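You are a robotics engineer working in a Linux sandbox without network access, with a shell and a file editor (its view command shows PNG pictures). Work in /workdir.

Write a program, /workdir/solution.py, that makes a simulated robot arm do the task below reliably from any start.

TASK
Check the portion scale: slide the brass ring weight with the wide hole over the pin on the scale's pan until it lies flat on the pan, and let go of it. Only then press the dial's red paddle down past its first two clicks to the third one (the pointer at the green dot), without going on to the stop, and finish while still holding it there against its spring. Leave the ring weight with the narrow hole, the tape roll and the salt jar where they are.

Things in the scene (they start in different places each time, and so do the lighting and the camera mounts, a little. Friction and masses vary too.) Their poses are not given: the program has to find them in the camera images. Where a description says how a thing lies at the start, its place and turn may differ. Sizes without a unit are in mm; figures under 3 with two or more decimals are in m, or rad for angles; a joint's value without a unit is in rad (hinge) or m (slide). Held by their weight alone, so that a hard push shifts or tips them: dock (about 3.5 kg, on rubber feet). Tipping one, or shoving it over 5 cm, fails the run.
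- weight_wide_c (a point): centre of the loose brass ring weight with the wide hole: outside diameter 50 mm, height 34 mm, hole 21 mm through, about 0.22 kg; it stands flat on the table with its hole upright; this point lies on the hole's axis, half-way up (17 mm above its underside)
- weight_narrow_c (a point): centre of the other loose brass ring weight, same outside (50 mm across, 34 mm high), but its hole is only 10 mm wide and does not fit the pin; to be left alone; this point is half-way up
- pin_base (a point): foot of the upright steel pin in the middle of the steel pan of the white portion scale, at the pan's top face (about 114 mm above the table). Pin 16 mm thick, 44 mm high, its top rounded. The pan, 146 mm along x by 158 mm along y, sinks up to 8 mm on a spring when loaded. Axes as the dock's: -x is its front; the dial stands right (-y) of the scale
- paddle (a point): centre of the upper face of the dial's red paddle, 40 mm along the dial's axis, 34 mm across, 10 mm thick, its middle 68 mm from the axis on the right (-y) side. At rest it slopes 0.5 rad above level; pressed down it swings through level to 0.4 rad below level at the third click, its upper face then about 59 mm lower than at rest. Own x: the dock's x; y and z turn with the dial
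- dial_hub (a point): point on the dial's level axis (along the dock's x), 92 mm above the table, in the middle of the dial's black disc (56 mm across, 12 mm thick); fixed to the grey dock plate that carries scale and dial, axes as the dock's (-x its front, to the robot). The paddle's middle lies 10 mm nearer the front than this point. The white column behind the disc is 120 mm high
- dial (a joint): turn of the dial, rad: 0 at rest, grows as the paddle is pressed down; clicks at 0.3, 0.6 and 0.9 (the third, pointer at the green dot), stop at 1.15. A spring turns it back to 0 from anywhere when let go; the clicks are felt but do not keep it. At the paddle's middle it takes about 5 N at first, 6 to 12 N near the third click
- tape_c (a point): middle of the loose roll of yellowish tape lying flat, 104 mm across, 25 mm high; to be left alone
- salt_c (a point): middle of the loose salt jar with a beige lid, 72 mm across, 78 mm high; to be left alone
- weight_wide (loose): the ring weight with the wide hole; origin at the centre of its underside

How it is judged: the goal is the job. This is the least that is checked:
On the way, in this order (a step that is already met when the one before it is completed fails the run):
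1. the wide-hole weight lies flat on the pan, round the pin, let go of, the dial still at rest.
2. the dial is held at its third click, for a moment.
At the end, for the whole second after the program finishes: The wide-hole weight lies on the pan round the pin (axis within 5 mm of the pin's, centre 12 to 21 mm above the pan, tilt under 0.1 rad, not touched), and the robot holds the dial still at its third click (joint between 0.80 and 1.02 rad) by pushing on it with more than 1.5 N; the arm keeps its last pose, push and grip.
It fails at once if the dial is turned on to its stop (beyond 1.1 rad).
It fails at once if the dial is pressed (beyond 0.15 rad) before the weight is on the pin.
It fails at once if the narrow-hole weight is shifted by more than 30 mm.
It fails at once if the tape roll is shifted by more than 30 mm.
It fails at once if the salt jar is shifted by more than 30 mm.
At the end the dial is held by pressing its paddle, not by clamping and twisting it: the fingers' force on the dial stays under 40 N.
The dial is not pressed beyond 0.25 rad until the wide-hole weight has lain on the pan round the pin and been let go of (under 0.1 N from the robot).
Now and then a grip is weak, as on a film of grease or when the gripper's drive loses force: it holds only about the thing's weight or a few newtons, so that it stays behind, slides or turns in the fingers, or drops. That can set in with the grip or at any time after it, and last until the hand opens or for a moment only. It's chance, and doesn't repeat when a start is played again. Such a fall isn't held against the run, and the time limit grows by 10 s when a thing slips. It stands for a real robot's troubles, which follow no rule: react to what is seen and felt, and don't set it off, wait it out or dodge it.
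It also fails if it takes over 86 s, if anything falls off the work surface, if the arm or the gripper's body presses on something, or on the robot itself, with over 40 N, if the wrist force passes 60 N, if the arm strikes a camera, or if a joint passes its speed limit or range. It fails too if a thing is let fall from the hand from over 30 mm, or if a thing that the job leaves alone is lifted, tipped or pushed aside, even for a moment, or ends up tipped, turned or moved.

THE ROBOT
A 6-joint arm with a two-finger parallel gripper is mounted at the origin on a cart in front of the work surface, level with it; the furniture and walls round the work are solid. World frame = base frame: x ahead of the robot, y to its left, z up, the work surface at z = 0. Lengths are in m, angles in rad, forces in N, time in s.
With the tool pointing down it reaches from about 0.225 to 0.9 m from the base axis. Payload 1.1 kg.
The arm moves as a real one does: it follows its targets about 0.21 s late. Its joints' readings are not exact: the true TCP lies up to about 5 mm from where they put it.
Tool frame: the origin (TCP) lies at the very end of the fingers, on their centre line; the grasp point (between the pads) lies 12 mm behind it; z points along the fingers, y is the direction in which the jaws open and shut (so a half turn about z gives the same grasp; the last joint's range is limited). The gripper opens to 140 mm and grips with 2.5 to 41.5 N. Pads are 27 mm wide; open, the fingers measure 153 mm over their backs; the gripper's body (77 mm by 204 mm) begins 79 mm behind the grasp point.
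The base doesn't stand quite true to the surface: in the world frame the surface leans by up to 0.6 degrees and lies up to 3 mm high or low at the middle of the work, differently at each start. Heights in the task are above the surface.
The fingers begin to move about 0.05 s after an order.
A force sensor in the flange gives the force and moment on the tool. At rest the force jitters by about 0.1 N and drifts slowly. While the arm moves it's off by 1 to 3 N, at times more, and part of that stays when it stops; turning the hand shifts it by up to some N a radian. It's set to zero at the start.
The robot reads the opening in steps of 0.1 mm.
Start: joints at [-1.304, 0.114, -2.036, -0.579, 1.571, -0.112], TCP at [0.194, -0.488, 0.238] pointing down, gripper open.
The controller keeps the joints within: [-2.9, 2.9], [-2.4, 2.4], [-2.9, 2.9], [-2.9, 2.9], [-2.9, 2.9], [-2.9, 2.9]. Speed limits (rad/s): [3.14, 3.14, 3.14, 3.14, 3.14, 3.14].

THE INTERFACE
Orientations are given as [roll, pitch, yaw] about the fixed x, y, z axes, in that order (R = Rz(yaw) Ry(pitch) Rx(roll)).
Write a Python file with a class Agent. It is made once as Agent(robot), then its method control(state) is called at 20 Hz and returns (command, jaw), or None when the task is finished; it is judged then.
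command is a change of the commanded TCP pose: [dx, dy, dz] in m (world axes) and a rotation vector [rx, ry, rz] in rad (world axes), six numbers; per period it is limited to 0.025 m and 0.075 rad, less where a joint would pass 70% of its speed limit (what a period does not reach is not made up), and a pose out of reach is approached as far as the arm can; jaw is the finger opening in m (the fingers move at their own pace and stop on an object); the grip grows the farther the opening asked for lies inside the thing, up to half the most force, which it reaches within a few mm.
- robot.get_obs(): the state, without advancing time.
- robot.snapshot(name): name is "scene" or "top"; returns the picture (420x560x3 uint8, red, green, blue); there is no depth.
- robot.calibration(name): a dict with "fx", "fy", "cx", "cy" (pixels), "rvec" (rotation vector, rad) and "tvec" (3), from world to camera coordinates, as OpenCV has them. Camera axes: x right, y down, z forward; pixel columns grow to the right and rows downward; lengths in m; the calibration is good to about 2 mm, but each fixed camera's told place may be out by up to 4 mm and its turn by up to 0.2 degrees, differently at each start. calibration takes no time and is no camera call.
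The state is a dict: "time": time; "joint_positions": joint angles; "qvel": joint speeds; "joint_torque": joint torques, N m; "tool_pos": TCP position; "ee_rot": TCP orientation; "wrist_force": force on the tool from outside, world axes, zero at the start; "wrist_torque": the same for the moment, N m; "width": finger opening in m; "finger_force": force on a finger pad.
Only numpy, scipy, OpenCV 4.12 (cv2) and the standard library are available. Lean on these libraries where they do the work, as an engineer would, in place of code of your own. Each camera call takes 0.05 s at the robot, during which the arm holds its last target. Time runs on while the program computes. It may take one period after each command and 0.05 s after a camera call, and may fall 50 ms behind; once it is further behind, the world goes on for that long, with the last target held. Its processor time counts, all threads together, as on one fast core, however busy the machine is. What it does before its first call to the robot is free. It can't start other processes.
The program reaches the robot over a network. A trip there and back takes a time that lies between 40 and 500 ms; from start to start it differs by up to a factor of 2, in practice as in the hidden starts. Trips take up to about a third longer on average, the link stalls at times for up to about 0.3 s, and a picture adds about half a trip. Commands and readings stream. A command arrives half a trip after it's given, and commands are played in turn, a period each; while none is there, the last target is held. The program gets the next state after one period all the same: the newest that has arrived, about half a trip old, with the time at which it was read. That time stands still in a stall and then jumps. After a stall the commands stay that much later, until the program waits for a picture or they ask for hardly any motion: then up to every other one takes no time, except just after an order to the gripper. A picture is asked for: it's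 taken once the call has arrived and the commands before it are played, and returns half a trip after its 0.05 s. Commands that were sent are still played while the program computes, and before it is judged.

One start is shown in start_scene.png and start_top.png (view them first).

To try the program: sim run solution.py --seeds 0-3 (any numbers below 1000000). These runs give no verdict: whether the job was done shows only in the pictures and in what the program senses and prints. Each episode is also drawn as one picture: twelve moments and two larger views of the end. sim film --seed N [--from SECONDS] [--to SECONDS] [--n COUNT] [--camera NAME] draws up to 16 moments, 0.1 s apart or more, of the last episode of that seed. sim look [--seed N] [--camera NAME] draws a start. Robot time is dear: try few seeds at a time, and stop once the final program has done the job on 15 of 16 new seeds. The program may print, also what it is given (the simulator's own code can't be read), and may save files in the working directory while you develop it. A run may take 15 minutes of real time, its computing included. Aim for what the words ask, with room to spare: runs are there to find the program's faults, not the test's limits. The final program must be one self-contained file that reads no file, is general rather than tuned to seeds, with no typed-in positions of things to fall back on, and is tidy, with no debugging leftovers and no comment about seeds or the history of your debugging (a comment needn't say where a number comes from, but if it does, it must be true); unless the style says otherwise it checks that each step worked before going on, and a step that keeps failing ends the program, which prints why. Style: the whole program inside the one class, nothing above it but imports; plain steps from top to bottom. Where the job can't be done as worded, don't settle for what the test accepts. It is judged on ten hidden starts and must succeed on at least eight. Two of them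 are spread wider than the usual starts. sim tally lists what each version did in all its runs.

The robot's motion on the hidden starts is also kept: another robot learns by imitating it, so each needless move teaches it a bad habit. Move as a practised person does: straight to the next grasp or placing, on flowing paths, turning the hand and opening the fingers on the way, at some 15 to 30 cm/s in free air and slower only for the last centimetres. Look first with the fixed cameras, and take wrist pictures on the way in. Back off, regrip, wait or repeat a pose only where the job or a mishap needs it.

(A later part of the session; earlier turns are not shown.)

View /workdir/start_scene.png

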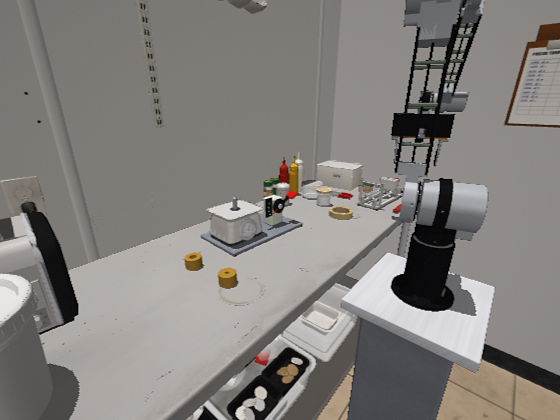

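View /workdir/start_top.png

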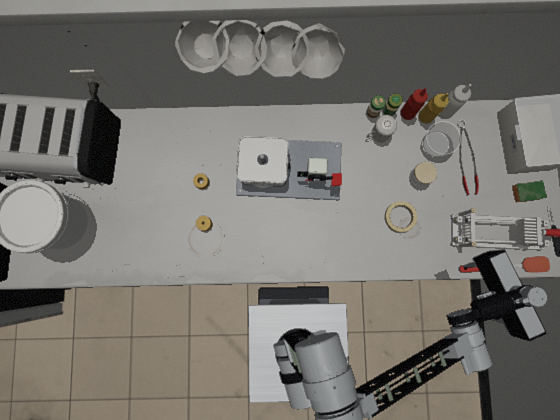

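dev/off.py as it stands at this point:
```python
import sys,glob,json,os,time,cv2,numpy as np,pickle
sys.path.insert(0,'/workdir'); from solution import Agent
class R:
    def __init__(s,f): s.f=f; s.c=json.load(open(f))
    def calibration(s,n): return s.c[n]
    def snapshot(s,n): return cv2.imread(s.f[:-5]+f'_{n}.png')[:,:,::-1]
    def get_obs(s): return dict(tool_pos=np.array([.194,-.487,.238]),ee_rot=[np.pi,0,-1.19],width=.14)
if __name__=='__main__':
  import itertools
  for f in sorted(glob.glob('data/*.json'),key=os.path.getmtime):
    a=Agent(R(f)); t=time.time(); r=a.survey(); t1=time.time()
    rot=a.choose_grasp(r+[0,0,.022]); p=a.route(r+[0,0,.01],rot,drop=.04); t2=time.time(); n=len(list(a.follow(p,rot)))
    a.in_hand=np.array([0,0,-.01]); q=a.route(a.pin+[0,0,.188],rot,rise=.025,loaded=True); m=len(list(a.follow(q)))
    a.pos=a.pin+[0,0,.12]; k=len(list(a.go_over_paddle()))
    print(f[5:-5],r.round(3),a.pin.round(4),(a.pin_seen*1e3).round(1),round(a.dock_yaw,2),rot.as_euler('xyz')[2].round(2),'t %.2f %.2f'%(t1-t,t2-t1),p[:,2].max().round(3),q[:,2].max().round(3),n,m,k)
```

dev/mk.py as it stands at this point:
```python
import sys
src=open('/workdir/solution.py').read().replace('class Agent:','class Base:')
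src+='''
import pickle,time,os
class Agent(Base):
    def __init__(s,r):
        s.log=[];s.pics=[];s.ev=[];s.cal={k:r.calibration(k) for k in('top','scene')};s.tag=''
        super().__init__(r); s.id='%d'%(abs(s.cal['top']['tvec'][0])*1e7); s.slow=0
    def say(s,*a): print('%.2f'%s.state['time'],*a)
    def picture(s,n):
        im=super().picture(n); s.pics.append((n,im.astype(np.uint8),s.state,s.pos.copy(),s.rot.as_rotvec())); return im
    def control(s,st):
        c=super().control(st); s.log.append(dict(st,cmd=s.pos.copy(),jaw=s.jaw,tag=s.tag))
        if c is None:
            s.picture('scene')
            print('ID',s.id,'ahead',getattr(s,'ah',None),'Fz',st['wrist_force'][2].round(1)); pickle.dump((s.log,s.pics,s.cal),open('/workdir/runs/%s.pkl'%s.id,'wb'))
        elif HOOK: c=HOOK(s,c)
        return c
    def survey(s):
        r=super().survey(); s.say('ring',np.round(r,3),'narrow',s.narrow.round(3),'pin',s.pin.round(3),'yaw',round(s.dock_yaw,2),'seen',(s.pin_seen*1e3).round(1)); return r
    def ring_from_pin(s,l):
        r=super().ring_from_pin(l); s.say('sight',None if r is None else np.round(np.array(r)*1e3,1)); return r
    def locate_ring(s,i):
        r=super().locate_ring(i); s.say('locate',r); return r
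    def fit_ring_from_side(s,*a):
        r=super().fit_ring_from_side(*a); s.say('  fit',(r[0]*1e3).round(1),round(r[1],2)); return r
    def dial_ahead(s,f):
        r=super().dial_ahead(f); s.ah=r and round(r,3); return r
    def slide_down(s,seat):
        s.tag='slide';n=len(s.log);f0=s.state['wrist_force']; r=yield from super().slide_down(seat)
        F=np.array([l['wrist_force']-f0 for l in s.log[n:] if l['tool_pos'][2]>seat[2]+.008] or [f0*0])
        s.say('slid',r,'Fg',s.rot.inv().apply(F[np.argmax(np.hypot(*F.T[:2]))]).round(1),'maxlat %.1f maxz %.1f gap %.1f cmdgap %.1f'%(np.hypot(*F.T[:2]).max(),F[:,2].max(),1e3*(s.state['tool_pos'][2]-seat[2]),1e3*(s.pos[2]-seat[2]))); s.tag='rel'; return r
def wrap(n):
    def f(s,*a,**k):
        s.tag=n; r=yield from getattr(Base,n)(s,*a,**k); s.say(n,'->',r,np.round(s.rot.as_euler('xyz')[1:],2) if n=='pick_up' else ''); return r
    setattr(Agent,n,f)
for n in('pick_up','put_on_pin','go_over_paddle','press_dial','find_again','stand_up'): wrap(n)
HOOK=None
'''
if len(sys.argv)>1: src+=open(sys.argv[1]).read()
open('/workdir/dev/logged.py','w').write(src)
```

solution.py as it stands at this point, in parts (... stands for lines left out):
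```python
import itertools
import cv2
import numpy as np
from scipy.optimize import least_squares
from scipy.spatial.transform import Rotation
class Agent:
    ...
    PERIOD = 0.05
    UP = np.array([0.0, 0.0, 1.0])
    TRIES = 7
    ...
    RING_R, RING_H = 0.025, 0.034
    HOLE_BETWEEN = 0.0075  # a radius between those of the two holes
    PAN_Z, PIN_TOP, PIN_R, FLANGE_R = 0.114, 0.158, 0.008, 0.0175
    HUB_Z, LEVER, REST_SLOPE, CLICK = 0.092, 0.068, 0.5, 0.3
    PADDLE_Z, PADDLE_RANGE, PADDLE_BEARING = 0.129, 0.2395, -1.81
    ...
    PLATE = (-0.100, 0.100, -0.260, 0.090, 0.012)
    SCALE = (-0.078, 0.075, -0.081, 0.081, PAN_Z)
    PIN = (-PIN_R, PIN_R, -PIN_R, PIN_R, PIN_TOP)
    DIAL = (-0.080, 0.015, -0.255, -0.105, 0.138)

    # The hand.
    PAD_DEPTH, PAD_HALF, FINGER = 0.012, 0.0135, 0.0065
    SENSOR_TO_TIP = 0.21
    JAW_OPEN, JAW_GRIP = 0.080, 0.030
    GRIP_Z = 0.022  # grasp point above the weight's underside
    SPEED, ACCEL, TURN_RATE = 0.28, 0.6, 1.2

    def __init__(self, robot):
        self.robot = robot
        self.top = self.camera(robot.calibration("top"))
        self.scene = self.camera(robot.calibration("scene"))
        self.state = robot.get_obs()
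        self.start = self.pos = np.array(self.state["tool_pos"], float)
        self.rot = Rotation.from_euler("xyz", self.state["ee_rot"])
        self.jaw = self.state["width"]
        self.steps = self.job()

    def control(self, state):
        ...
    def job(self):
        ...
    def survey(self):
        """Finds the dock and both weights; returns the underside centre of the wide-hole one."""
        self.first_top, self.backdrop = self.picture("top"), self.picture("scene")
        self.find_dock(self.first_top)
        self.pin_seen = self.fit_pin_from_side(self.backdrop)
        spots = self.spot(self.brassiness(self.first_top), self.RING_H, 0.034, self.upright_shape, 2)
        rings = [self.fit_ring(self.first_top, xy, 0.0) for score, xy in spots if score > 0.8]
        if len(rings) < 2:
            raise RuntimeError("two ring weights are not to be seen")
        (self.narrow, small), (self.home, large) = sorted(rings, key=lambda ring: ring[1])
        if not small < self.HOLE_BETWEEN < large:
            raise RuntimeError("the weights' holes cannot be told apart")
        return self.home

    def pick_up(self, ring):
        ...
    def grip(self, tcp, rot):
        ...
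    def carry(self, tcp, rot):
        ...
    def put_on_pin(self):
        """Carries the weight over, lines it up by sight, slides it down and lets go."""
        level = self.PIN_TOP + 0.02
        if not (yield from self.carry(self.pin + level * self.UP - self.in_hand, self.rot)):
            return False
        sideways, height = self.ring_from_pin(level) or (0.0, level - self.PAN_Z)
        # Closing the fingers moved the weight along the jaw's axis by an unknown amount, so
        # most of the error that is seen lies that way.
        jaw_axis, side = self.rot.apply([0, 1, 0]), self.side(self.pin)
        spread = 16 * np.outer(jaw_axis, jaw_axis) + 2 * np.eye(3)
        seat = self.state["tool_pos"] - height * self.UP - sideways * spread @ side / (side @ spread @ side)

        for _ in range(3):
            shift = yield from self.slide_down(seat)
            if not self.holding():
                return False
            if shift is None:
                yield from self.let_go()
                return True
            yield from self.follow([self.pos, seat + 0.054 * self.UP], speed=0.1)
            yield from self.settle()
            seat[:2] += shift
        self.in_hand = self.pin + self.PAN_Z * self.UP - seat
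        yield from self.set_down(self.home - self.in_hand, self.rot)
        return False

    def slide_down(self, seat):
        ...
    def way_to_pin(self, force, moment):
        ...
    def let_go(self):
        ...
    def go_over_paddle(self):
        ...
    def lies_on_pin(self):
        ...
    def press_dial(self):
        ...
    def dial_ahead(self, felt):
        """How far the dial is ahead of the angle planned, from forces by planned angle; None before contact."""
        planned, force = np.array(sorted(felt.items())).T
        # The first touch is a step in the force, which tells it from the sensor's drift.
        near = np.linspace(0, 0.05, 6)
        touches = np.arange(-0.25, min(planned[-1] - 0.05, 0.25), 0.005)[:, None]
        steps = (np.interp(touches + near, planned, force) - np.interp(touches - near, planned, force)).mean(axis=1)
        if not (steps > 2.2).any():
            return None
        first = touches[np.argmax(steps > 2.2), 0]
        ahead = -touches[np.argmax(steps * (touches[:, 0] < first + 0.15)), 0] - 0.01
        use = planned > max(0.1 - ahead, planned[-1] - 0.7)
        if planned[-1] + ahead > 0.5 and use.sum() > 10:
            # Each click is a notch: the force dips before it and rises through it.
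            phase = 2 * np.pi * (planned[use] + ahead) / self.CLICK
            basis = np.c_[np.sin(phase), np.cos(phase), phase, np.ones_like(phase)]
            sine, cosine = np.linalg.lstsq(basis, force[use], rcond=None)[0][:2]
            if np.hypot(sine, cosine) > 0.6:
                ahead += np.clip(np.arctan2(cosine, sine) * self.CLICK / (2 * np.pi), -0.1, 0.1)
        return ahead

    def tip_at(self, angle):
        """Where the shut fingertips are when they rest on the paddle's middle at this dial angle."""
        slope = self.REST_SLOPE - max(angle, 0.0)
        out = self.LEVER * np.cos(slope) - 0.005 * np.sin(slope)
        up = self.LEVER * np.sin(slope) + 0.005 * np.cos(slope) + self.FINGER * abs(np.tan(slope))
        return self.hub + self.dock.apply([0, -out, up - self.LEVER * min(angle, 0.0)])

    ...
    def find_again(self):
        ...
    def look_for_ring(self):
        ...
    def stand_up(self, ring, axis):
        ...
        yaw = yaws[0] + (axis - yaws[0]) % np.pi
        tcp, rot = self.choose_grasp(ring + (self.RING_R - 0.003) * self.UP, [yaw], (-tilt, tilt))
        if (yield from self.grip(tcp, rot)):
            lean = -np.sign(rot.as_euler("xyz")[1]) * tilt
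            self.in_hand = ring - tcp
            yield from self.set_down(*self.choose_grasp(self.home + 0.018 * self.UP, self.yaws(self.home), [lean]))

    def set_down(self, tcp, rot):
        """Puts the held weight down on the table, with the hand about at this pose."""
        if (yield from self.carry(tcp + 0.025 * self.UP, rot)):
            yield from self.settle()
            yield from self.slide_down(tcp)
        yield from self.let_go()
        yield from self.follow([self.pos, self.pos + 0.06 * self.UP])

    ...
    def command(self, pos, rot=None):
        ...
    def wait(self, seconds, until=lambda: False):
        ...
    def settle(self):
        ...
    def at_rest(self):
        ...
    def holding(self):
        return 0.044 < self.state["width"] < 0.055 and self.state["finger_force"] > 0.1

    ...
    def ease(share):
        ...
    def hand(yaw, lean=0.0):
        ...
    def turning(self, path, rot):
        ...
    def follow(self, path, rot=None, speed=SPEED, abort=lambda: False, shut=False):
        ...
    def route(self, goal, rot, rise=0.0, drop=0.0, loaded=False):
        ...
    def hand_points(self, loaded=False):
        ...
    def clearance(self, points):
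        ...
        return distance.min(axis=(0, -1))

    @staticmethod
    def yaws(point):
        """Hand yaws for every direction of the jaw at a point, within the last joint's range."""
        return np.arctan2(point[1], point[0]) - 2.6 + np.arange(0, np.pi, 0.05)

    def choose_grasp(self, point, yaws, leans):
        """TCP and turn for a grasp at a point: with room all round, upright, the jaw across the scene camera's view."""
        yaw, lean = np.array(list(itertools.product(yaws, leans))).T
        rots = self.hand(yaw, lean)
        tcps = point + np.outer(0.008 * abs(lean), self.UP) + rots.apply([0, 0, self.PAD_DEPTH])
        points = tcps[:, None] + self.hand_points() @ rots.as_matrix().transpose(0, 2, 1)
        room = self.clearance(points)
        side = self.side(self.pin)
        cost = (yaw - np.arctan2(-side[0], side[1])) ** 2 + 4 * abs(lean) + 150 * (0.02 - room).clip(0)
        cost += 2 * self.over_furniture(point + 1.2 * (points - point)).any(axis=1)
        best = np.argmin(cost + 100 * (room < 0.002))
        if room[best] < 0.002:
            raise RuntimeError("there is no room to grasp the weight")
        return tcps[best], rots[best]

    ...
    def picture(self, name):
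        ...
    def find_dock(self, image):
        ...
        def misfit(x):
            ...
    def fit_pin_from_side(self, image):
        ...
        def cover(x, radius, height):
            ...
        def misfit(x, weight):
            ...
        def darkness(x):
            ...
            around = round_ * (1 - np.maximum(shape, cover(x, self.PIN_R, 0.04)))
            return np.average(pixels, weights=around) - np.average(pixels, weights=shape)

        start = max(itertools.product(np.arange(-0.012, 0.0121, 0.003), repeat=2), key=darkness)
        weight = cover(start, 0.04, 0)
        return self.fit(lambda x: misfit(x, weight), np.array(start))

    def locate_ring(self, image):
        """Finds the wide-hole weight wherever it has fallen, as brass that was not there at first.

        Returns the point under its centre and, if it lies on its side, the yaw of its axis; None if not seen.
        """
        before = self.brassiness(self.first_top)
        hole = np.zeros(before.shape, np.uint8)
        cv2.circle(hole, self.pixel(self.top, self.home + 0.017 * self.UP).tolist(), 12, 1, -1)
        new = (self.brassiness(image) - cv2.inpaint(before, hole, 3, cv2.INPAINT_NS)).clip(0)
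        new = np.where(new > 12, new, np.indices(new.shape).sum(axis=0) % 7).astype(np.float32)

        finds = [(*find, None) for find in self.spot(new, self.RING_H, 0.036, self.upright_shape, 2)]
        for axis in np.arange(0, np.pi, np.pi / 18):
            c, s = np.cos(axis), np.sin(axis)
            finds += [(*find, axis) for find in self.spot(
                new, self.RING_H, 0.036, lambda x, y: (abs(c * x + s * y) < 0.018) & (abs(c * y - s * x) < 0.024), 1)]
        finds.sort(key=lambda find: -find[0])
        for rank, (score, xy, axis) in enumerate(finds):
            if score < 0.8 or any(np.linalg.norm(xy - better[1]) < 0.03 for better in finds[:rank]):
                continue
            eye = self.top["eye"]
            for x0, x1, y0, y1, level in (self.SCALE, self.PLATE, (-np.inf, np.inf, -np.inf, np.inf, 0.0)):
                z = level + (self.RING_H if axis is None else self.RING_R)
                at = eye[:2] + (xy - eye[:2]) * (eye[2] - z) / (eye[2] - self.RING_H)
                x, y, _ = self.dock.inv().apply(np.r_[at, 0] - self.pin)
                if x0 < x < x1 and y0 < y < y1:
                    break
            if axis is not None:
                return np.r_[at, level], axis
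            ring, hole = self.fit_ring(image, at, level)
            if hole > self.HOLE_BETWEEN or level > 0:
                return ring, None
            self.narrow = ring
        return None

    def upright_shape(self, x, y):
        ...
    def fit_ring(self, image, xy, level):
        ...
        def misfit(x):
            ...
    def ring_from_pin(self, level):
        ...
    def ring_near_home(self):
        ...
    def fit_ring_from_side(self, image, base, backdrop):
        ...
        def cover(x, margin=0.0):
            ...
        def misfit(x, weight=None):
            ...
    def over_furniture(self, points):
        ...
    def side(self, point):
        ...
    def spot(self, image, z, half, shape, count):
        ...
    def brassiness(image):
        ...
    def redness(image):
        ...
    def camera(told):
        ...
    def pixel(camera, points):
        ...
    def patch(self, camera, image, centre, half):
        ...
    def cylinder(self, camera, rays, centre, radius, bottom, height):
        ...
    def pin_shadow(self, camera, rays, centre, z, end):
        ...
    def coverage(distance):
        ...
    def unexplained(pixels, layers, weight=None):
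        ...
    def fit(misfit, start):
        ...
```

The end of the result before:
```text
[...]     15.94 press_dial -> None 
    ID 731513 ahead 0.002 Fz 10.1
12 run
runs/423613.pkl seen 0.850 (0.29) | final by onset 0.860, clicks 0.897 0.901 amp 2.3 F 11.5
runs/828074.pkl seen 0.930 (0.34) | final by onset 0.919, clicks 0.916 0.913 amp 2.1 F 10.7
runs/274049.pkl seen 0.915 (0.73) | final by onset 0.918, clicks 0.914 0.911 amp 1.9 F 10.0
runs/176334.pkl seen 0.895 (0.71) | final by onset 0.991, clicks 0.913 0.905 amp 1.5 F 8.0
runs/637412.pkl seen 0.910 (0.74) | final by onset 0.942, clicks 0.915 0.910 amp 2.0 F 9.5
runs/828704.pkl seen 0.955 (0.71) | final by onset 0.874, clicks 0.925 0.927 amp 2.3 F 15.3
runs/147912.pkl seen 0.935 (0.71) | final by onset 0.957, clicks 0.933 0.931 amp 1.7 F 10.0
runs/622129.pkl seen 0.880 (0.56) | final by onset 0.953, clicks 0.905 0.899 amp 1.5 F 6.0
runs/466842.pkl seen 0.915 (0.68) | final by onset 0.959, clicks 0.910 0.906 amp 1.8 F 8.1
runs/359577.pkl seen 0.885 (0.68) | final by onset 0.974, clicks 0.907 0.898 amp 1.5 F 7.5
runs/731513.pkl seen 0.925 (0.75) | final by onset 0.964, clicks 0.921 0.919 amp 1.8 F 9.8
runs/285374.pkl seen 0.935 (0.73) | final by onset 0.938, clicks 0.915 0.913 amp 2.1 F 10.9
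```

```bash
cd /workdir; python - <<'E'
s=open('solution.py').read()
def rep(a,b):
    global s
    assert s.count(a)==1,a
    s=s.replace(a,b)
rep('''        self.pin_seen = self.fit_pin_from_side(self.backdrop)
''','''        self.pin_seen = self.fit_pin_from_side(self.backdrop)
        self.reconcile_cameras()
''')
rep('''    def locate_ring(self''','''    def reconcile_cameras(self):
        """Both cameras are a little off: moves the top one, and what it saw, part of the way to the nearer one."""
        share = 0.6
        shift = share * self.pin_seen[0] * self.side(self.pin)
        self.top["matrix"][:, 3] -= self.top["matrix"][:, :3] @ shift
        for point in (self.top["eye"], self.pin, self.hub):
            point += shift
        self.pin_seen[0] *= 1 - share

    def locate_ring(self''')
rep('''            if shift is None:
''','''            if shift is None:
                self.arm_offset = np.clip(seat + self.in_hand - self.pin, -0.008, 0.008) * [1, 1, 0]
''')
rep("return self.hub + self.dock.apply([0, -out","return self.hub + self.arm_offset + self.dock.apply([0, -out")
rep('''        self.steps = self.job()''','''        self.arm_offset = np.zeros(3)  # where the arm finds a thing, less where the cameras put it
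        self.steps = self.job()''')
rep("(2 * np.pi), -0.1, 0.1)","(2 * np.pi), -0.12, 0.12)")
rep("JAW_OPEN, JAW_GRIP = 0.080","JAW_OPEN, JAW_GRIP = 0.084")
rep('''        new = np.where(new > 12,''','''        # A faint pattern replaces what is unchanged, since a blank area would match any shape.
        new = np.where(new > 12,''')
open('solution.py','w').write(s)
E
python dev/off.py | cut -c1-120; awk 'length>120' solution.py; python -m pyflakes solution.py; sed -n 1,290p solution.py
```

```text
        """Sideways and upward offset of an upright weight from this underside centre, and how well it matches, 0 to 1."""
import itertools

import cv2
import numpy as np
from scipy.optimize import least_squares
from scipy.spatial.transform import Rotation


class Agent:
    """Puts the wide-hole weight on the scale's pin, then holds the dial at its third click.

    The steps are generators that yield one command per period; job() lists them in order.
    Lengths are in m. The dock's frame has its origin on the table, under the pin.
    """

    PERIOD = 0.05
    UP = np.array([0.0, 0.0, 1.0])
    TRIES = 7

    # The things.
    RING_R, RING_H = 0.025, 0.034
    HOLE_BETWEEN = 0.0075  # a radius between those of the two holes
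    PAN_Z, PIN_TOP, PIN_R, FLANGE_R = 0.114, 0.158, 0.008, 0.0175
    HUB_Z, LEVER, REST_SLOPE, CLICK = 0.092, 0.068, 0.5, 0.3
    PADDLE_Z, PADDLE_RANGE, PADDLE_BEARING = 0.129, 0.2395, -1.81
    # Parts of the dock in its own frame: x from, x to, y from, y to, top.
    PLATE = (-0.100, 0.100, -0.260, 0.090, 0.012)
    SCALE = (-0.078, 0.075, -0.081, 0.081, PAN_Z)
    PIN = (-PIN_R, PIN_R, -PIN_R, PIN_R, PIN_TOP)
    DIAL = (-0.080, 0.015, -0.255, -0.105, 0.138)

    # The hand.
    PAD_DEPTH, PAD_HALF, FINGER = 0.012, 0.0135, 0.0065
    SENSOR_TO_TIP = 0.21
    JAW_OPEN, JAW_GRIP = 0.084, 0.030
    GRIP_Z = 0.022  # grasp point above the weight's underside
    SPEED, ACCEL, TURN_RATE = 0.28, 0.6, 1.2

    def __init__(self, robot):
        self.robot = robot
        self.top = self.camera(robot.calibration("top"))
        self.scene = self.camera(robot.calibration("scene"))
        self.state = robot.get_obs()
        self.start = self.pos = np.array(self.state["tool_pos"], float)
        self.rot = Rotation.from_euler("xyz", self.state["ee_rot"])
        self.jaw = self.state["width"]
        self.arm_offset = np.zeros(3)  # where the arm finds a thing, less where the cameras put it
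        self.steps = self.job()

    def control(self, state):
        self.state = state
        try:
            return next(self.steps, None)
        except RuntimeError as reason:
            print("Stopped:", reason)
            return None

    # ------------------------------------------------------------------ the job

    def job(self):
        ring = self.survey()
        for _ in range(self.TRIES):
            if ring is None or ((yield from self.pick_up(ring)) and (yield from self.put_on_pin())):
                yield from self.go_over_paddle()
                if self.lies_on_pin():
                    break
            print("The weight is not on the pin; looking for it.")
            ring = yield from self.find_again()
        else:
            raise RuntimeError("the weight could not be put on the pin")
        yield from self.press_dial()

    def survey(self):
        """Finds the dock and both weights; returns the underside centre of the wide-hole one."""
        self.first_top, self.backdrop = self.picture("top"), self.picture("scene")
        self.find_dock(self.first_top)
        self.pin_seen = self.fit_pin_from_side(self.backdrop)
        self.reconcile_cameras()
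        spots = self.spot(self.brassiness(self.first_top), self.RING_H, 0.034, self.upright_shape, 2)
        rings = [self.fit_ring(self.first_top, xy, 0.0) for score, xy in spots if score > 0.8]
        if len(rings) < 2:
            raise RuntimeError("two ring weights are not to be seen")
        (self.narrow, small), (self.home, large) = sorted(rings, key=lambda ring: ring[1])
        if not small < self.HOLE_BETWEEN < large:
            raise RuntimeError("the weights' holes cannot be told apart")
        return self.home

    def pick_up(self, ring):
        """Grips the upright weight whose underside centre is given; tells whether it is held."""
        tcp, rot = self.choose_grasp(ring + self.GRIP_Z * self.UP, self.yaws(ring), (0.0, -0.35, 0.35))
        self.in_hand = ring - tcp
        return (yield from self.grip(tcp, rot))

    def grip(self, tcp, rot):
        self.jaw = self.JAW_OPEN
        yield from self.follow(self.route(tcp, rot, drop=0.04), rot)
        yield from self.wait(0.15)
        self.jaw = self.JAW_GRIP
        yield from self.wait(2.0, until=lambda: self.holding() or self.state["width"] < 0.04)
        return self.holding()

    def carry(self, tcp, rot):
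        """Takes the held weight to a hand pose; tells whether it is still held."""
        rise = 0.025 if self.pos[2] < self.PAN_Z else 0.05
        arrived = False
        while self.holding() and not arrived:
            path = self.route(tcp, rot, rise=rise, loaded=True)
            arrived = yield from self.follow(path, rot, abort=lambda: not self.holding())
            yield from self.wait(0.2)
        return self.holding()

    def put_on_pin(self):
        """Carries the weight over, lines it up by sight, slides it down and lets go."""
        level = self.PIN_TOP + 0.02
        if not (yield from self.carry(self.pin + level * self.UP - self.in_hand, self.rot)):
            return False
        sideways, height = self.ring_from_pin(level) or (0.0, level - self.PAN_Z)
        # Closing the fingers moved the weight along the jaw's axis by an unknown amount, so
        # most of the error that is seen lies that way.
        jaw_axis, side = self.rot.apply([0, 1, 0]), self.side(self.pin)
        spread = 16 * np.outer(jaw_axis, jaw_axis) + 2 * np.eye(3)
        seat = self.state["tool_pos"] - height * self.UP - sideways * spread @ side / (side @ spread @ side)

        for _ in range(3):
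            shift = yield from self.slide_down(seat)
            if not self.holding():
                return False
            if shift is None:
                self.arm_offset = np.clip(seat + self.in_hand - self.pin, -0.008, 0.008) * [1, 1, 0]
                yield from self.let_go()
                return True
            yield from self.follow([self.pos, seat + 0.054 * self.UP], speed=0.1)
            yield from self.settle()
            seat[:2] += shift
        self.in_hand = self.pin + self.PAN_Z * self.UP - seat
        yield from self.set_down(self.home - self.in_hand, self.rot)
        return False

    def slide_down(self, seat):
        """Lowers the weight until it is borne near the seat, which gives way sideways to the pin.

        Returns None or, if the weight is caught high on the pin, the shift that should free it.
        """
        free, free_moment = np.array([self.state["wrist_force"], self.state["wrist_torque"]])
        start = self.pos.copy()
        pin_height = self.PIN_TOP - self.PAN_Z
        speed = rubbing = 0.0
        for _ in range(round(8 / self.PERIOD)):
            force = self.state["wrist_force"] - free
            gap, left = self.state["tool_pos"][2] - seat[2], self.pos[2] - seat[2]
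            blocked = force[2] > 10 or np.linalg.norm(force) > 16
            if blocked and gap > 0.02:
                return self.way_to_pin(force, self.state["wrist_torque"] - free_moment)
            if blocked or (gap < 0.003 and force[2] > rubbing + 1.5) or gap < -0.007 or not self.holding():
                break
            if gap > 0.006:
                rubbing = max(force[2], 0.0)
            if 0.006 < gap < pin_height - 0.008 and np.linalg.norm(force[:2]) > 2.5:
                seat[:2] += 3e-5 * force[:2]
            # The readings come late, so the target is never let run far ahead of them.
            lead = min(gap, pin_height) - left
            speed = min(speed + 0.02, np.interp(lead, [0.012, 0.022], [0.06, 0.0]),
                        np.interp(left, [-0.011, -0.003, 0.0, 0.012], [0.0, 0.004, 0.015, 0.06]))
            z = self.pos[2] - speed * self.PERIOD
            share = self.ease((start[2] - z) / max(start[2] - seat[2] - pin_height - 0.004, 0.002))
            yield self.command(np.r_[(start + share * (seat - start))[:2], z])
        return None

    def way_to_pin(self, force, moment):
        """A wedged weight follows the side force; one resting on the pin's top goes to where that presses."""
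        if np.linalg.norm(force[:2]) > force[2]:
            return 0.004 * force[:2] / np.linalg.norm(force[:2])
        moment = moment - np.cross(self.rot.apply([0, 0, self.SENSOR_TO_TIP]), force)
        pad_axis = self.rot.apply([1, 0, 0])[:2]
        return 0.008 * pad_axis * np.sign(pad_axis @ [-moment[1], moment[0]])

    def let_go(self):
        self.jaw = self.JAW_OPEN
        yield from self.wait(0.25)

    def go_over_paddle(self):
        """Lifts the hand clear and takes it over the paddle, turning and closing it on the way."""
        rot = self.hand(self.dock_yaw)
        path = self.route(self.tip_at(0.0) + 0.02 * self.UP, rot, rise=0.03, drop=0.005)
        yield from self.follow(path, rot, shut=True)

    def lies_on_pin(self):
        offset = self.ring_from_pin(self.PAN_Z)
        return offset is not None and abs(offset[0]) < 0.006 and -0.009 < offset[1] < 0.004

    def press_dial(self):
        """Takes the paddle round its arc, reading the dial's angle from the clicks that are felt."""
        goal, give = 3 * self.CLICK + 0.015, 0.05  # give: the angle lost as the arm yields to the spring
        free = self.state["wrist_force"][2]
        angles = np.linspace(-0.45, 1.2, 166)
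        depths = [-self.tip_at(angle)[2] for angle in angles]
        turn = np.interp(-self.pos[2], depths, angles)
        felt, rate, behind, still = {}, 0.0, 0.0, 0
        for _ in range(round(15 / self.PERIOD)):
            reached = np.interp(-self.state["tool_pos"][2], depths, angles)
            force = felt[round(reached, 2)] = self.state["wrist_force"][2] - free
            ahead = self.dial_ahead(felt)
            if force > 22:
                raise RuntimeError("the paddle does not give way")
            if ahead is None and reached > 0.35:
                raise RuntimeError("the paddle is not felt under the fingers")
            target = 0.55 if ahead is None else goal - ahead + give
            arrived = ahead is not None and abs(target - turn) < 0.01 and abs(turn - reached) < 0.12
            still = still + 1 if arrived and self.at_rest() else 0
            if still >= 6:
                if force < 2.0:
                    raise RuntimeError("the paddle has slipped from under the fingers")
                if abs(reached + ahead - goal) < 0.035:
                    print(f"Done: holding the dial at about {reached + ahead:.2f} rad with {force:.0f} N.")
                    return
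                give, still = np.clip(turn - reached, 0.0, 0.1), -10
            rate = min(rate + 0.1, 0.5)
            turn += np.clip(5 * (target - turn), -rate, rate) * self.PERIOD
            # The height follows the planned angle; sideways the tips keep to the paddle's real one.
            behind += 0.15 * (give - (ahead or 0.0) - behind)
            yield self.command(np.r_[self.tip_at(turn - behind)[:2], self.tip_at(turn)[2]])
        raise RuntimeError("the dial does not come to rest at its third click")

    def dial_ahead(self, felt):
        """How far the dial is ahead of the angle planned, from forces by planned angle; None before contact."""
        planned, force = np.array(sorted(felt.items())).T
        # The first touch is a step in the force, which tells it from the sensor's drift.
        near = np.linspace(0, 0.05, 6)
        touches = np.arange(-0.25, min(planned[-1] - 0.05, 0.25), 0.005)[:, None]
        steps = (np.interp(touches + near, planned, force) - np.interp(touches - near, planned, force)).mean(axis=1)
        if not (steps > 2.2).any():
            return None
        first = touches[np.argmax(steps > 2.2), 0]
        ahead = -touches[np.argmax(steps * (touches[:, 0] < first + 0.15)), 0] - 0.01
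        use = planned > max(0.1 - ahead, planned[-1] - 0.7)
        if planned[-1] + ahead > 0.5 and use.sum() > 10:
            # Each click is a notch: the force dips before it and rises through it.
            phase = 2 * np.pi * (planned[use] + ahead) / self.CLICK
            basis = np.c_[np.sin(phase), np.cos(phase), phase, np.ones_like(phase)]
            sine, cosine = np.linalg.lstsq(basis, force[use], rcond=None)[0][:2]
            if np.hypot(sine, cosine) > 0.6:
                ahead += np.clip(np.arctan2(cosine, sine) * self.CLICK / (2 * np.pi), -0.12, 0.12)
        return ahead

    def tip_at(self, angle):
        """Where the shut fingertips are when they rest on the paddle's middle at this dial angle."""
        slope = self.REST_SLOPE - max(angle, 0.0)
        out = self.LEVER * np.cos(slope) - 0.005 * np.sin(slope)
        up = self.LEVER * np.sin(slope) + 0.005 * np.cos(slope) + self.FINGER * abs(np.tan(slope))
        return self.hub + self.arm_offset + self.dock.apply([0, -out, up - self.LEVER * min(angle, 0.0)])

    # ------------------------------------------------------------------ after a slip

    def find_again(self):
        """Returns the underside centre of the lost weight, upright again, or None if it is on the pin."""
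        for _ in range(4):
            self.jaw = self.JAW_OPEN
            yield from self.wait(0.2)
            ring = self.ring_near_home()
            if ring is not None:
                return ring
            ring, axis = yield from self.look_for_ring()
            if axis is not None:
                yield from self.stand_up(ring, axis)
            elif ring[2] == self.PAN_Z and np.linalg.norm((ring - self.pin)[:2]) < 0.006:
                return None
            else:
                return ring
        raise RuntimeError("the weight cannot be stood upright")

    def look_for_ring(self):
        """Looks from above until the weight is seen lying still, drawing the arm aside if it is in the way."""
        asides = [self.hub + 0.13 * self.UP, self.start]
        seen = self.locate_ring(self.picture("top")) if self.pos[2] > self.PAN_Z else None
        for _ in range(12):
            if seen is None:
                if not asides:
                    raise RuntimeError("the weight is lost from sight")
                rot = self.hand(self.rot.as_euler("xyz")[2])
                yield from self.follow(self.route(asides.pop(0), rot, rise=0.04), rot)
            elif seen[1] is None:
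                return seen
            before, seen = seen, self.locate_ring(self.picture("top"))
            if before and seen and np.linalg.norm(before[0] - seen[0]) < 0.003:
                return seen
        raise RuntimeError("the weight does not come to rest")

    def stand_up(self, ring, axis):
        """Grips the weight that lies on its side, and sets it down turned so far that it settles on its face."""
        tilt, yaws = 0.55, self.yaws(ring)
Traceback (most recent call last):
  File "/workdir/dev/off.py", line 12, in <module>
    rot=a.choose_grasp(r+[0,0,.022]); p=a.route(r+[0,0,.01],rot,drop=.04); t2=time.time(); n=len(list(a.follow(p,rot)))
TypeError: Agent.choose_grasp() missing 2 required positional arguments: 'yaws' and 'leans'
```

```bash
cd /workdir; python - <<'E'
s=open('solution.py').read()
def rep(a,b):
    global s
    assert s.count(a)==1,a
    s=s.replace(a,b)
rep('''            if ring is None or ((yield from self.pick_up(ring)) and (yield from self.put_on_pin())):
''','''            if (yield from self.pick_up(ring)) and (yield from self.put_on_pin()):
''')
rep('''            print("The weight is not on the pin; looking for it.")
            ring = yield from self.find_again()
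''','''            print("The weight is neither in the hand nor seen on the pin; looking for it.")
            ring = yield from self.find_again()
            if ring is None:
                yield from self.go_over_paddle()
                break
''')
rep('''            elif ring[2] == self.PAN_Z and np.linalg.norm((ring - self.pin)[:2]) < 0.006:
                return None
''','''            elif np.linalg.norm((ring - self.pin)[:2]) < 0.02:
                _, height = self.ring_from_pin(self.PAN_Z + 0.02) or (0.0, 0.02)
                return None if height < 0.004 else self.pin + (self.PAN_Z + height) * self.UP
''')
rep("or None if it is on the pin.","or None if it lies flat round the pin.")
rep("(0.0, -0.35, 0.35))","(0.0, -0.35, 0.35, 0.6))")
rep('''"""Sideways and upward offset of an upright weight from this underside centre, and how well it matches, 0 to 1."""''','''"""Sideways and upward offset of an upright weight from this underside centre, and the match, 0 to 1."""''')
open('solution.py','w').write(s)
E
awk 'length>120' solution.py
cat > dev/h_drop.py <<'E'
def HOOK(s,c):
    if not hasattr(s,'k'):
        s.k=0; n=len(os.listdir('/workdir/runs')); s.at={'547017':46}.get(s.id,int(s.id)%16+16); print('drop at',s.at)
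    if s.tag in('put_on_pin','slide'):
        s.k+=1
        if s.at<=s.k<s.at+3: return c[0],0.06
    return c
E
python dev/mk.py dev/h_drop.py; sim run dev/logged.py --seeds 5,200-206 | grep -v -e drawn -e printed -e go_over -e ' fit'
```

```text
seed 5: ran (20.02 s, 0.31 s of it while the program computed)
  peaks (forces smoothed over 0.04 s; joint_speed as a share of its limit): {'wrist_N': 12.43, 'joint_speed': 0.41}
    0.72 ring [0.473 0.245 0.   ] narrow [0.54  0.336 0.   ] pin [0.498 0.094 0.   ] yaw -0.08 seen [1.8 1.3]
    drop at 46
    5.41 pick_up -> True [ 0.   -1.42]
    7.72 sight [ 3.7 65.8]
    8.44 slid None Fg [ 0.1 -0.9 -0.1] maxlat 0.9 maxz 0.9 gap 54.2 cmdgap 26.8
    8.44 put_on_pin -> False 
    The weight is neither in the hand nor seen on the pin; looking for it.
    9.49 locate None
    11.62 locate (array([0.49548812, 0.09481814, 0.114     ]), None)
    12.13 sight [ 0.3 -2. ]
    12.13 find_again -> None 
    Done: holding the dial at about 0.93 rad with 10 N.
    18.13 press_dial -> None 
    ID 547017 ahead -0.07 Fz 10.3
seed 200: ran (32.99 s, 0.34 s of it while the program computed)
  peaks (forces smoothed over 0.04 s; joint_speed as a share of its limit): {'wrist_N': 10.95, 'joint_speed': 0.52}
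    0.62 ring [0.481 0.207 0.   ] narrow [0.541 0.346 0.   ] pin [0.698 0.144 0.   ] yaw -0.12 seen [1.6 7.6]
    drop at 18
    5.09 pick_up -> True [ 0.   -0.59]
    6.47 put_on_pin -> False 
    The weight is neither in the hand nor seen on the pin; looking for it.
    7.44 locate None
    9.56 locate (array([0.52577214, 0.13460935, 0.        ]), np.float64(0.8726646259971648))
    9.99 locate (array([0.52577214, 0.13460935, 0.        ]), np.float64(0.6981317007977318))
    17.13 slid None Fg [-0.4  0.1  0.4] maxlat 0.6 maxz 0.3 gap 1.8 cmdgap -3.3
    18.12 stand_up -> None 
    18.71 find_again -> [0.47871009 0.20388678 0.        ] 
    20.55 pick_up -> True [ 0.   -0.55]
    22.94 sight [ 2.3 62.1]
    25.10 slid None Fg [ 0.9 -0.6  0.1] maxlat 1.1 maxz 0.9 gap -0.6 cmdgap -4.1
    25.35 put_on_pin -> True 
    27.73 sight [ 0.4 -1.6]
    Done: holding the dial at about 0.91 rad with 8 N.
    31.21 press_dial -> None 
    ID 214914 ahead 0.008 Fz 7.5
seed 201: ran (11.52 s, 0.28 s of it while the program computed)
  peaks (forces smoothed over 0.04 s; joint_speed as a share of its limit): {'wrist_N': 4.57, 'joint_speed': 0.27}
    0.68 ring [0.451 0.42  0.   ] narrow [0.589 0.351 0.   ] pin [0.501 0.008 0.   ] yaw 0.04 seen [-0.5 -1.3]
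    drop at 31
    5.93 pick_up -> True [ 0.   -0.85]
    8.09 put_on_pin -> False 
    The weight is neither in the hand nor seen on the pin; looking for it.
    9.18 locate (array([0.40915265, 0.12846813, 0.        ]), np.float64(0.6981317007977318))
    9.65 locate (array([0.40915265, 0.12846813, 0.        ]), np.float64(0.6981317007977318))
    Stopped: there is no room to grasp the weight
    ID 217311 ahead None Fz -0.2
seed 202: ran (25.45 s, 0.31 s of it while the program computed)
  peaks (forces smoothed over 0.04 s; joint_speed as a share of its limit): {'wrist_N': 10.72, 'joint_speed': 0.5}
    0.62 ring [0.588 0.291 0.   ] narrow [0.413 0.282 0.   ] pin [0.541 0.04  0.   ] yaw 0.08 seen [ 0.5 -5.4]
    drop at 28
    5.52 pick_up -> True [ 0.   -0.79]
    7.41 put_on_pin -> False 
    The weight is neither in the hand nor seen on the pin; looking for it.
    8.38 locate None
    10.56 locate (array([0.55303861, 0.0928975 , 0.114     ]), None)
    10.56 find_again -> [0.55303861 0.0928975  0.114     ] 
    13.09 pick_up -> True [ 0.   -0.93]
    14.90 sight [ 5.2 62.1]
    17.10 slid None Fg [ 0.5 -1.1 -0.9] maxlat 1.3 maxz 1.1 gap -1.6 cmdgap -4.3
    17.35 put_on_pin -> True 
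    19.82 sight [ 0.3 -2.5]
    Done: holding the dial at about 0.91 rad with 7 N.
    23.67 press_dial -> None 
    ID 248364 ahead -0.09 Fz 7.0
seed 203: ran (23.4 s, 0.23 s of it while the program computed)
  peaks (forces smoothed over 0.04 s; joint_speed as a share of its limit): {'wrist_N': 11.71, 'joint_speed': 0.52}
    0.68 ring [0.381 0.282 0.   ] narrow [0.615 0.339 0.   ] pin [0.499 0.06  0.   ] yaw -0.09 seen [-0.3  7.5]
    drop at 19
    5.41 pick_up -> True [ 0.   -0.81]
    6.97 put_on_pin -> False 
    The weight is neither in the hand nor seen on the pin; looking for it.
    8.10 locate (array([0.41828606, 0.18840753, 0.        ]), None)
    8.10 find_again -> [0.41828606 0.18840753 0.        ] 
    10.27 pick_up -> True [-0.   -0.93]
    12.88 sight [ 2.4 63.8]
    15.07 slid None Fg [ 1.5 -0.7  0.1] maxlat 1.6 maxz 1.0 gap -0.5 cmdgap -4.1
    15.30 put_on_pin -> True 
    17.93 sight [ 2.1 -2. ]
    Done: holding the dial at about 0.93 rad with 11 N.
    21.53 press_dial -> None 
    ID 400819 ahead 0.02 Fz 10.9
seed 204: ran (35.75 s, 0.28 s of it while the program computed)
  peaks (forces smoothed over 0.04 s; joint_speed as a share of its limit): {'wrist_N': 17.98, 'joint_speed': 0.48}
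    1.02 ring [0.462 0.276 0.   ] narrow [0.627 0.363 0.   ] pin [0.598 0.147 0.   ] yaw -0.11 seen [-1.3 -3.2]
    drop at 30
    5.90 pick_up -> True [-0.   -0.66]
    8.51 sight None
    8.51 slid None Fg [0. 0. 0.] maxlat 0.0 maxz 0.0 gap 64.0 cmdgap 62.9
    8.51 put_on_pin -> False 
    The weight is neither in the hand nor seen on the pin; looking for it.
    9.99 locate (array([0.55563916, 0.21471148, 0.114     ]), np.float64(2.2689280275926285))
    10.70 locate (array([0.55563916, 0.21471148, 0.114     ]), np.float64(2.2689280275926285))
    17.33 slid None Fg [-1.4 -0.5 -0.6] maxlat 1.0 maxz 1.2 gap 3.0 cmdgap -3.8
    18.33 stand_up -> None 
    19.19 find_again -> [0.46274006 0.27731084 0.        ] 
    21.44 pick_up -> True [-0.   -0.66]
    24.02 sight [ 0.1 64. ]
    27.06 slid None Fg [ 1.6 -0.6  0.2] maxlat 1.7 maxz 1.1 gap -2.6 cmdgap -5.8
    27.32 put_on_pin -> True 
    29.82 sight [ 1.3 -3.9]
    Done: holding the dial at about 0.92 rad with 9 N.
    33.59 press_dial -> None 
    ID 419230 ahead -0.014 Fz 8.9
seed 205: ran (25.5 s, 0.33 s of it while the program computed)
  peaks (forces smoothed over 0.04 s; joint_speed as a share of its limit): {'wrist_N': 11.13, 'joint_speed': 0.54}
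    0.62 ring [0.531 0.286 0.   ] narrow [0.621 0.314 0.   ] pin [0.516 0.106 0.   ] yaw -0.12 seen [0.7 3.5]
    drop at 23
    5.50 pick_up -> True [ 0.   -1.26]
    7.26 put_on_pin -> False 
    The weight is neither in the hand nor seen on the pin; looking for it.
    8.29 locate None
    10.43 locate (array([0.52308875, 0.17261783, 0.114     ]), None)
    10.43 find_again -> [0.52308875 0.17261783 0.114     ] 
    13.03 pick_up -> True [ 0.   -0.78]
    14.83 sight [ 3.  61.6]
    17.30 slid None Fg [-0.5 -0.8  0.1] maxlat 0.9 maxz 1.0 gap -2.1 cmdgap -5.2
    17.54 put_on_pin -> True 
    19.76 sight [-0.1 -2.8]
    Done: holding the dial at about 0.92 rad with 10 N.
    23.72 press_dial -> None 
    ID 646279 ahead -0.037 Fz 9.8
seed 206: ran (35.98 s, 0.17 s of it while the program computed)
  peaks (forces smoothed over 0.04 s; joint_speed as a share of its limit): {'wrist_N': 11.07, 'joint_speed': 0.52}
    0.94 ring [0.592 0.381 0.   ] narrow [0.464 0.289 0.   ] pin [0.545 0.005 0.   ] yaw -0.06 seen [-0.6 -5. ]
    drop at 22
    6.28 pick_up -> True [ 0.   -0.83]
    8.06 put_on_pin -> False 
    The weight is neither in the hand nor seen on the pin; looking for it.
    9.41 locate (array([0.51373431, 0.19488945, 0.        ]), np.float64(0.5235987755982988))
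    10.03 locate (array([0.51373431, 0.19488945, 0.        ]), np.float64(0.5235987755982988))
    17.77 slid None Fg [ 0.5 -0.7 -0.2] maxlat 0.8 maxz 1.5 gap 2.9 cmdgap -4.2
    18.77 stand_up -> None 
    19.57 find_again -> [0.59119019 0.38011277 0.        ] 
    21.52 pick_up -> True [ 0.   -0.83]
    24.62 sight [ 0.4 65.3]
    27.21 slid None Fg [-3.9 -1.7 -0.9] maxlat 4.3 maxz 1.1 gap -0.3 cmdgap -4.6
    27.47 put_on_pin -> True 
    30.08 sight [-0.4 -3.4]
    Done: holding the dial at about 0.91 rad with 7 N.
    33.87 press_dial -> None 
    ID 270502 ahead -0.066 Fz 7.7
8 run
```

```bash
cd /workdir; python - <<'E'
s=open('solution.py').read()
def between(a,b,new):
    global s
    i=s.index(a); j=s.index(b,i); s=s[:i]+new+s[j:]
def rep(a,b):
    global s
    assert s.count(a)==1,a
    s=s.replace(a,b)
between('    def pick_up','    def carry','''    def pick_up(self, ring):
        """Grips the upright weight whose underside centre is given; tells whether it is held."""
        return (yield from self.grip(ring, self.choose_grasp(ring, self.yaws(ring))))

    def grip(self, ring, grasp):
        if grasp is None:
            raise RuntimeError("there is no room to grasp the weight")
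        tcp, rot = grasp
        self.in_hand = ring - tcp
        self.jaw = self.JAW_OPEN
        yield from self.follow(self.route(tcp, rot, drop=0.04), rot)
        yield from self.wait(0.15)
        self.jaw = self.JAW_GRIP
        yield from self.wait(1.5, until=lambda: self.state["finger_force"] > 4 or self.state["width"] < 0.03)
        return self.holding()

''')
between('    def stand_up','    def set_down','''    def stand_up(self, ring, axis):
        """Grips the weight that lies on its side, and sets it down turned so far that it settles on its face."""
        tilt, yaws = 0.55, self.yaws(ring)
        grasp = self.choose_grasp(ring, [yaws[0] + (axis - yaws[0]) % np.pi], (-tilt, tilt))
        spot = self.open_spot()
        if grasp is not None:
            if (yield from self.grip(ring, grasp)):
                lean = -np.sign(self.rot.as_euler("xyz")[1]) * tilt
                yield from self.set_down(spot - 0.004 * self.UP, lean)
            return
        # No room for that here: bring it into the open first, gripped as squarely as there is room for.
        square = yaws[np.cos(4 * (yaws - axis)) > 0.7]
        if (yield from self.grip(ring, self.choose_grasp(ring, square) or self.choose_grasp(ring, yaws))):
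            yield from self.set_down(spot, self.rot.as_euler("xyz")[1])

    def open_spot(self):
        """The roomiest place on the table between where the weights and the pin were found."""
        known = np.array([self.home, self.narrow, self.pin])
        xs, ys = np.linspace(known.min(axis=0), known.max(axis=0), 12).T[:2]
        spots = np.array(list(itertools.product(xs, ys, [0.0])))
        return spots[np.argmax(self.clearance(spots[:, None]))]

''')
between('    def set_down','        if (yield from self.carry(tcp + 0.025','''    def set_down(self, spot, lean, up=0.0):
        """Puts the held weight down on the table, with the hand leaning as told."""
        grasp = self.choose_grasp(spot, self.yaws(spot), [lean])
        if grasp is None:
            raise RuntimeError("there is no room to set the weight down")
        tcp, rot = grasp
''')
s=s.replace("lean, up=0.0):","lean):")
rep('''        self.in_hand = self.pin + self.PAN_Z * self.UP - seat
        yield from self.set_down(self.home - self.in_hand, self.rot)
''','''        yield from self.set_down(self.home, self.rot.as_euler("xyz")[1])
''')
between('    def choose_grasp','        points = tcps','''    def choose_grasp(self, ring, yaws, leans=(0.0, -0.35, 0.35, 0.6)):
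        """TCP and turn for holding a weight that stands at a point, or None if there is no room.

        Liked best is room all round, the hand upright and the jaw across the scene camera's view.
        """
        point = ring + self.GRIP_Z * self.UP
        yaw, lean = np.array(list(itertools.product(yaws, leans))).T
        rots = self.hand(yaw, lean)
        tcps = point + np.outer(0.008 * abs(lean), self.UP) + rots.apply([0, 0, self.PAD_DEPTH])
''')
rep('''        if room[best] < 0.002:
            raise RuntimeError("there is no room to grasp the weight")
        return tcps[best], rots[best]
''','''        return (tcps[best], rots[best]) if room[best] >= 0.002 else None
''')
rep('return 0.044 < self.state["width"] < 0.055 and','return 0.03 < self.state["width"] < 0.065 and')
rep("0.084, 0.030","0.084, 0.024")
rep("def carry(self, tcp, rot):\n        \"\"\"Takes the held weight to a hand pose; tells whether it is still held.\"\"\"","def carry(self, tcp, rot, drop=0.0):\n        \"\"\"Takes the held weight to a hand pose; tells whether it is still held.\"\"\"")
rep("rise=rise, loaded=True)","rise=rise, drop=drop, loaded=True)")
rep("self.carry(tcp + 0.025 * self.UP, rot)","self.carry(tcp + 0.025 * self.UP, rot, drop=0.02)")
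open('solution.py','w').write(s)
E
python -m pyflakes solution.py; python dev/mk.py dev/h_drop.py; sim run dev/logged.py --seeds 201,204,207,208,209 | grep -v -e printed -e go_over -e ' fit'
```

```text
seed 201: ran (58.44 s, 0.78 s of it while the program computed)
  peaks (forces smoothed over 0.04 s; joint_speed as a share of its limit): {'wrist_N': 18.36, 'joint_speed': 0.52}
    0.68 ring [0.451 0.42  0.   ] narrow [0.589 0.351 0.   ] pin [0.501 0.008 0.   ] yaw 0.04 seen [-0.5 -1.3]
    drop at 31
    5.92 pick_up -> True [ 0.   -0.85]
    8.03 put_on_pin -> False 
    The weight is neither in the hand nor seen on the pin; looking for it.
    9.07 locate (array([0.40915265, 0.12645518, 0.        ]), np.float64(0.6981317007977318))
    9.51 locate (array([0.40915265, 0.12645518, 0.        ]), np.float64(0.6981317007977318))
    14.98 slid None Fg [ 0.6 -0.7 -0.2] maxlat 0.9 maxz 0.2 gap 2.0 cmdgap -3.4
    15.97 stand_up -> None 
    19.43 locate (array([0.45545055, 0.23918051, 0.        ]), np.float64(0.6981317007977318))
    19.90 locate (array([0.45545055, 0.23918051, 0.        ]), np.float64(0.6981317007977318))
    25.32 stand_up -> None 
    26.32 locate None
    29.27 locate (array([0.45545055, 0.24119346, 0.        ]), np.float64(0.6981317007977318))
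    29.73 locate (array([0.45545055, 0.24119346, 0.        ]), np.float64(0.6981317007977318))
    37.33 slid None Fg [ 0.5  0.2 -1.1] maxlat 1.0 maxz 0.6 gap -1.6 cmdgap -4.5
    38.32 stand_up -> None 
    41.81 locate (array([0.44964617, 0.2371181 , 0.        ]), None)
    41.81 find_again -> [0.44964617 0.2371181  0.        ] 
    45.00 pick_up -> True [ 0.   -0.81]
    47.45 sight [ 2.7 64.5]
    50.05 slid None Fg [ 0.9  0.3 -0. ] maxlat 1.0 maxz 0.9 gap -0.8 cmdgap -4.8
    50.31 put_on_pin -> True 
    52.89 sight [ 0.2 -1.3]
    Done: holding the dial at about 0.91 rad with 8 N.
    56.63 press_dial -> None 
    ID 217311 ahead -0.103 Fz 8.4
seed 204: ran (46.49 s, 0.56 s of it while the program computed)
  peaks (forces smoothed over 0.04 s; joint_speed as a share of its limit): {'wrist_N': 12.79, 'joint_speed': 0.49}
    1.02 ring [0.462 0.276 0.   ] narrow [0.627 0.363 0.   ] pin [0.598 0.147 0.   ] yaw -0.11 seen [-1.3 -3.2]
    drop at 30
    5.89 pick_up -> True [-0.   -0.66]
    8.50 sight None
    8.50 slid None Fg [0. 0. 0.] maxlat 0.0 maxz 0.0 gap 64.0 cmdgap 62.9
    8.50 put_on_pin -> False 
    The weight is neither in the hand nor seen on the pin; looking for it.
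    9.98 locate (array([0.55563916, 0.21471148, 0.114     ]), np.float64(2.2689280275926285))
    10.71 locate (array([0.55563916, 0.21471148, 0.114     ]), np.float64(2.2689280275926285))
    15.14 stand_up -> None 
    16.64 locate (array([0.55748574, 0.21840464, 0.114     ]), np.float64(2.2689280275926285))
    17.33 locate (array([0.55748574, 0.21840464, 0.114     ]), np.float64(2.2689280275926285))
    23.76 slid None Fg [ 0.  -0.9 -0.4] maxlat 0.9 maxz 0.7 gap 4.4 cmdgap -3.8
    24.74 stand_up -> None 
    28.68 locate (array([0.46196407, 0.36613519, 0.        ]), None)
    28.68 find_again -> [0.46196407 0.36613519 0.        ] 
    32.02 pick_up -> True [ 0.   -0.68]
    34.77 sight [ 0.5 64.1]
    37.82 slid None Fg [1.2 0.4 0.6] maxlat 1.3 maxz 1.1 gap -2.6 cmdgap -5.9
    38.08 put_on_pin -> True 
    40.57 sight [ 1.1 -3.6]
    Done: holding the dial at about 0.91 rad with 8 N.
    44.37 press_dial -> None 
    ID 419230 ahead -0.013 Fz 8.3
seed 207: ran (24.42 s, 0.29 s of it while the program computed)
  peaks (forces smoothed over 0.04 s; joint_speed as a share of its limit): {'wrist_N': 11.11, 'joint_speed': 0.52}
    0.63 ring [0.521 0.239 0.   ] narrow [0.477 0.335 0.   ] pin [0.522 0.052 0.   ] yaw 0.04 seen [-1.1  7.1]
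    drop at 26
    5.32 pick_up -> True [ 0.   -1.02]
    7.12 put_on_pin -> False 
    The weight is neither in the hand nor seen on the pin; looking for it.
    8.06 locate None
    10.18 locate (array([0.52066981, 0.08668408, 0.114     ]), None)
    10.18 find_again -> [0.52066981 0.08668408 0.114     ] 
    12.66 pick_up -> True [-0.   -0.79]
    14.34 sight [-1.4 62.6]
    16.49 slid None Fg [ 0.2  1.1 -0.9] maxlat 1.2 maxz 1.1 gap -1.1 cmdgap -4.1
    16.74 put_on_pin -> True 
    19.09 sight [ 0.1 -2. ]
    Done: holding the dial at about 0.93 rad with 11 N.
    22.62 press_dial -> None 
    ID 605098 ahead 0.008 Fz 9.5
seed 208: ran (28.61 s, 0.29 s of it while the program computed)
  peaks (forces smoothed over 0.04 s; joint_speed as a share of its limit): {'wrist_N': 12.14, 'joint_speed': 0.47}
    1.07 ring [0.607 0.326 0.   ] narrow [0.473 0.368 0.   ] pin [0.661 0.167 0.   ] yaw 0.02 seen [-0.4  3.7]
    drop at 29
    6.25 pick_up -> True [ 0.   -1.06]
    8.18 put_on_pin -> False 
    The weight is neither in the hand nor seen on the pin; looking for it.
    9.72 locate None
    12.23 locate (array([0.64465861, 0.21459997, 0.114     ]), None)
    12.23 find_again -> [0.64465861 0.21459997 0.114     ] 
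    14.93 pick_up -> True [ 0.   -0.53]
    16.98 sight [ 2.9 60.4]
    19.97 slid None Fg [ 1.4  0.1 -0.5] maxlat 1.4 maxz 1.0 gap -2.5 cmdgap -5.8
    20.23 put_on_pin -> True 
    22.76 sight [-0.1 -2.9]
    Done: holding the dial at about 0.91 rad with 9 N.
    26.51 press_dial -> None 
    ID 438253 ahead -0.036 Fz 9.5
seed 209: ran (22.97 s, 0.12 s of it while the program computed)
  peaks (forces smoothed over 0.04 s; joint_speed as a share of its limit): {'wrist_N': 11.01, 'joint_speed': 0.5}
    0.80 ring [0.62  0.295 0.   ] narrow [0.409 0.33  0.   ] pin [0.545 0.122 0.   ] yaw -0.2 seen [2.  0.4]
    drop at 18
    5.88 pick_up -> True [ 0.   -1.26]
    6.97 put_on_pin -> False 
    The weight is neither in the hand nor seen on the pin; looking for it.
    7.73 find_again -> [0.61666022 0.2949558  0.        ] 
    9.71 pick_up -> True [ 0.  -1.3]
    12.18 sight [ 2.2 63.4]
    14.38 slid None Fg [-0.   1.1 -0.2] maxlat 1.1 maxz 0.9 gap 0.9 cmdgap -3.8
    14.62 put_on_pin -> True 
    17.41 sight [-1.2 -3.2]
    Done: holding the dial at about 0.92 rad with 10 N.
    21.00 press_dial -> None 
    ID 615282 ahead 0.006 Fz 10.0
seed 201 drawn, picture: /workdir/pics/film_72_201.png
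seed 204 drawn, picture: /workdir/pics/film_72_204.png
seed 207 drawn, picture: /workdir/pics/film_72_207.png
seed 208 drawn, picture: /workdir/pics/film_72_208.png
seed 209 drawn, picture: /workdir/pics/film_72_209.png
5 run
```

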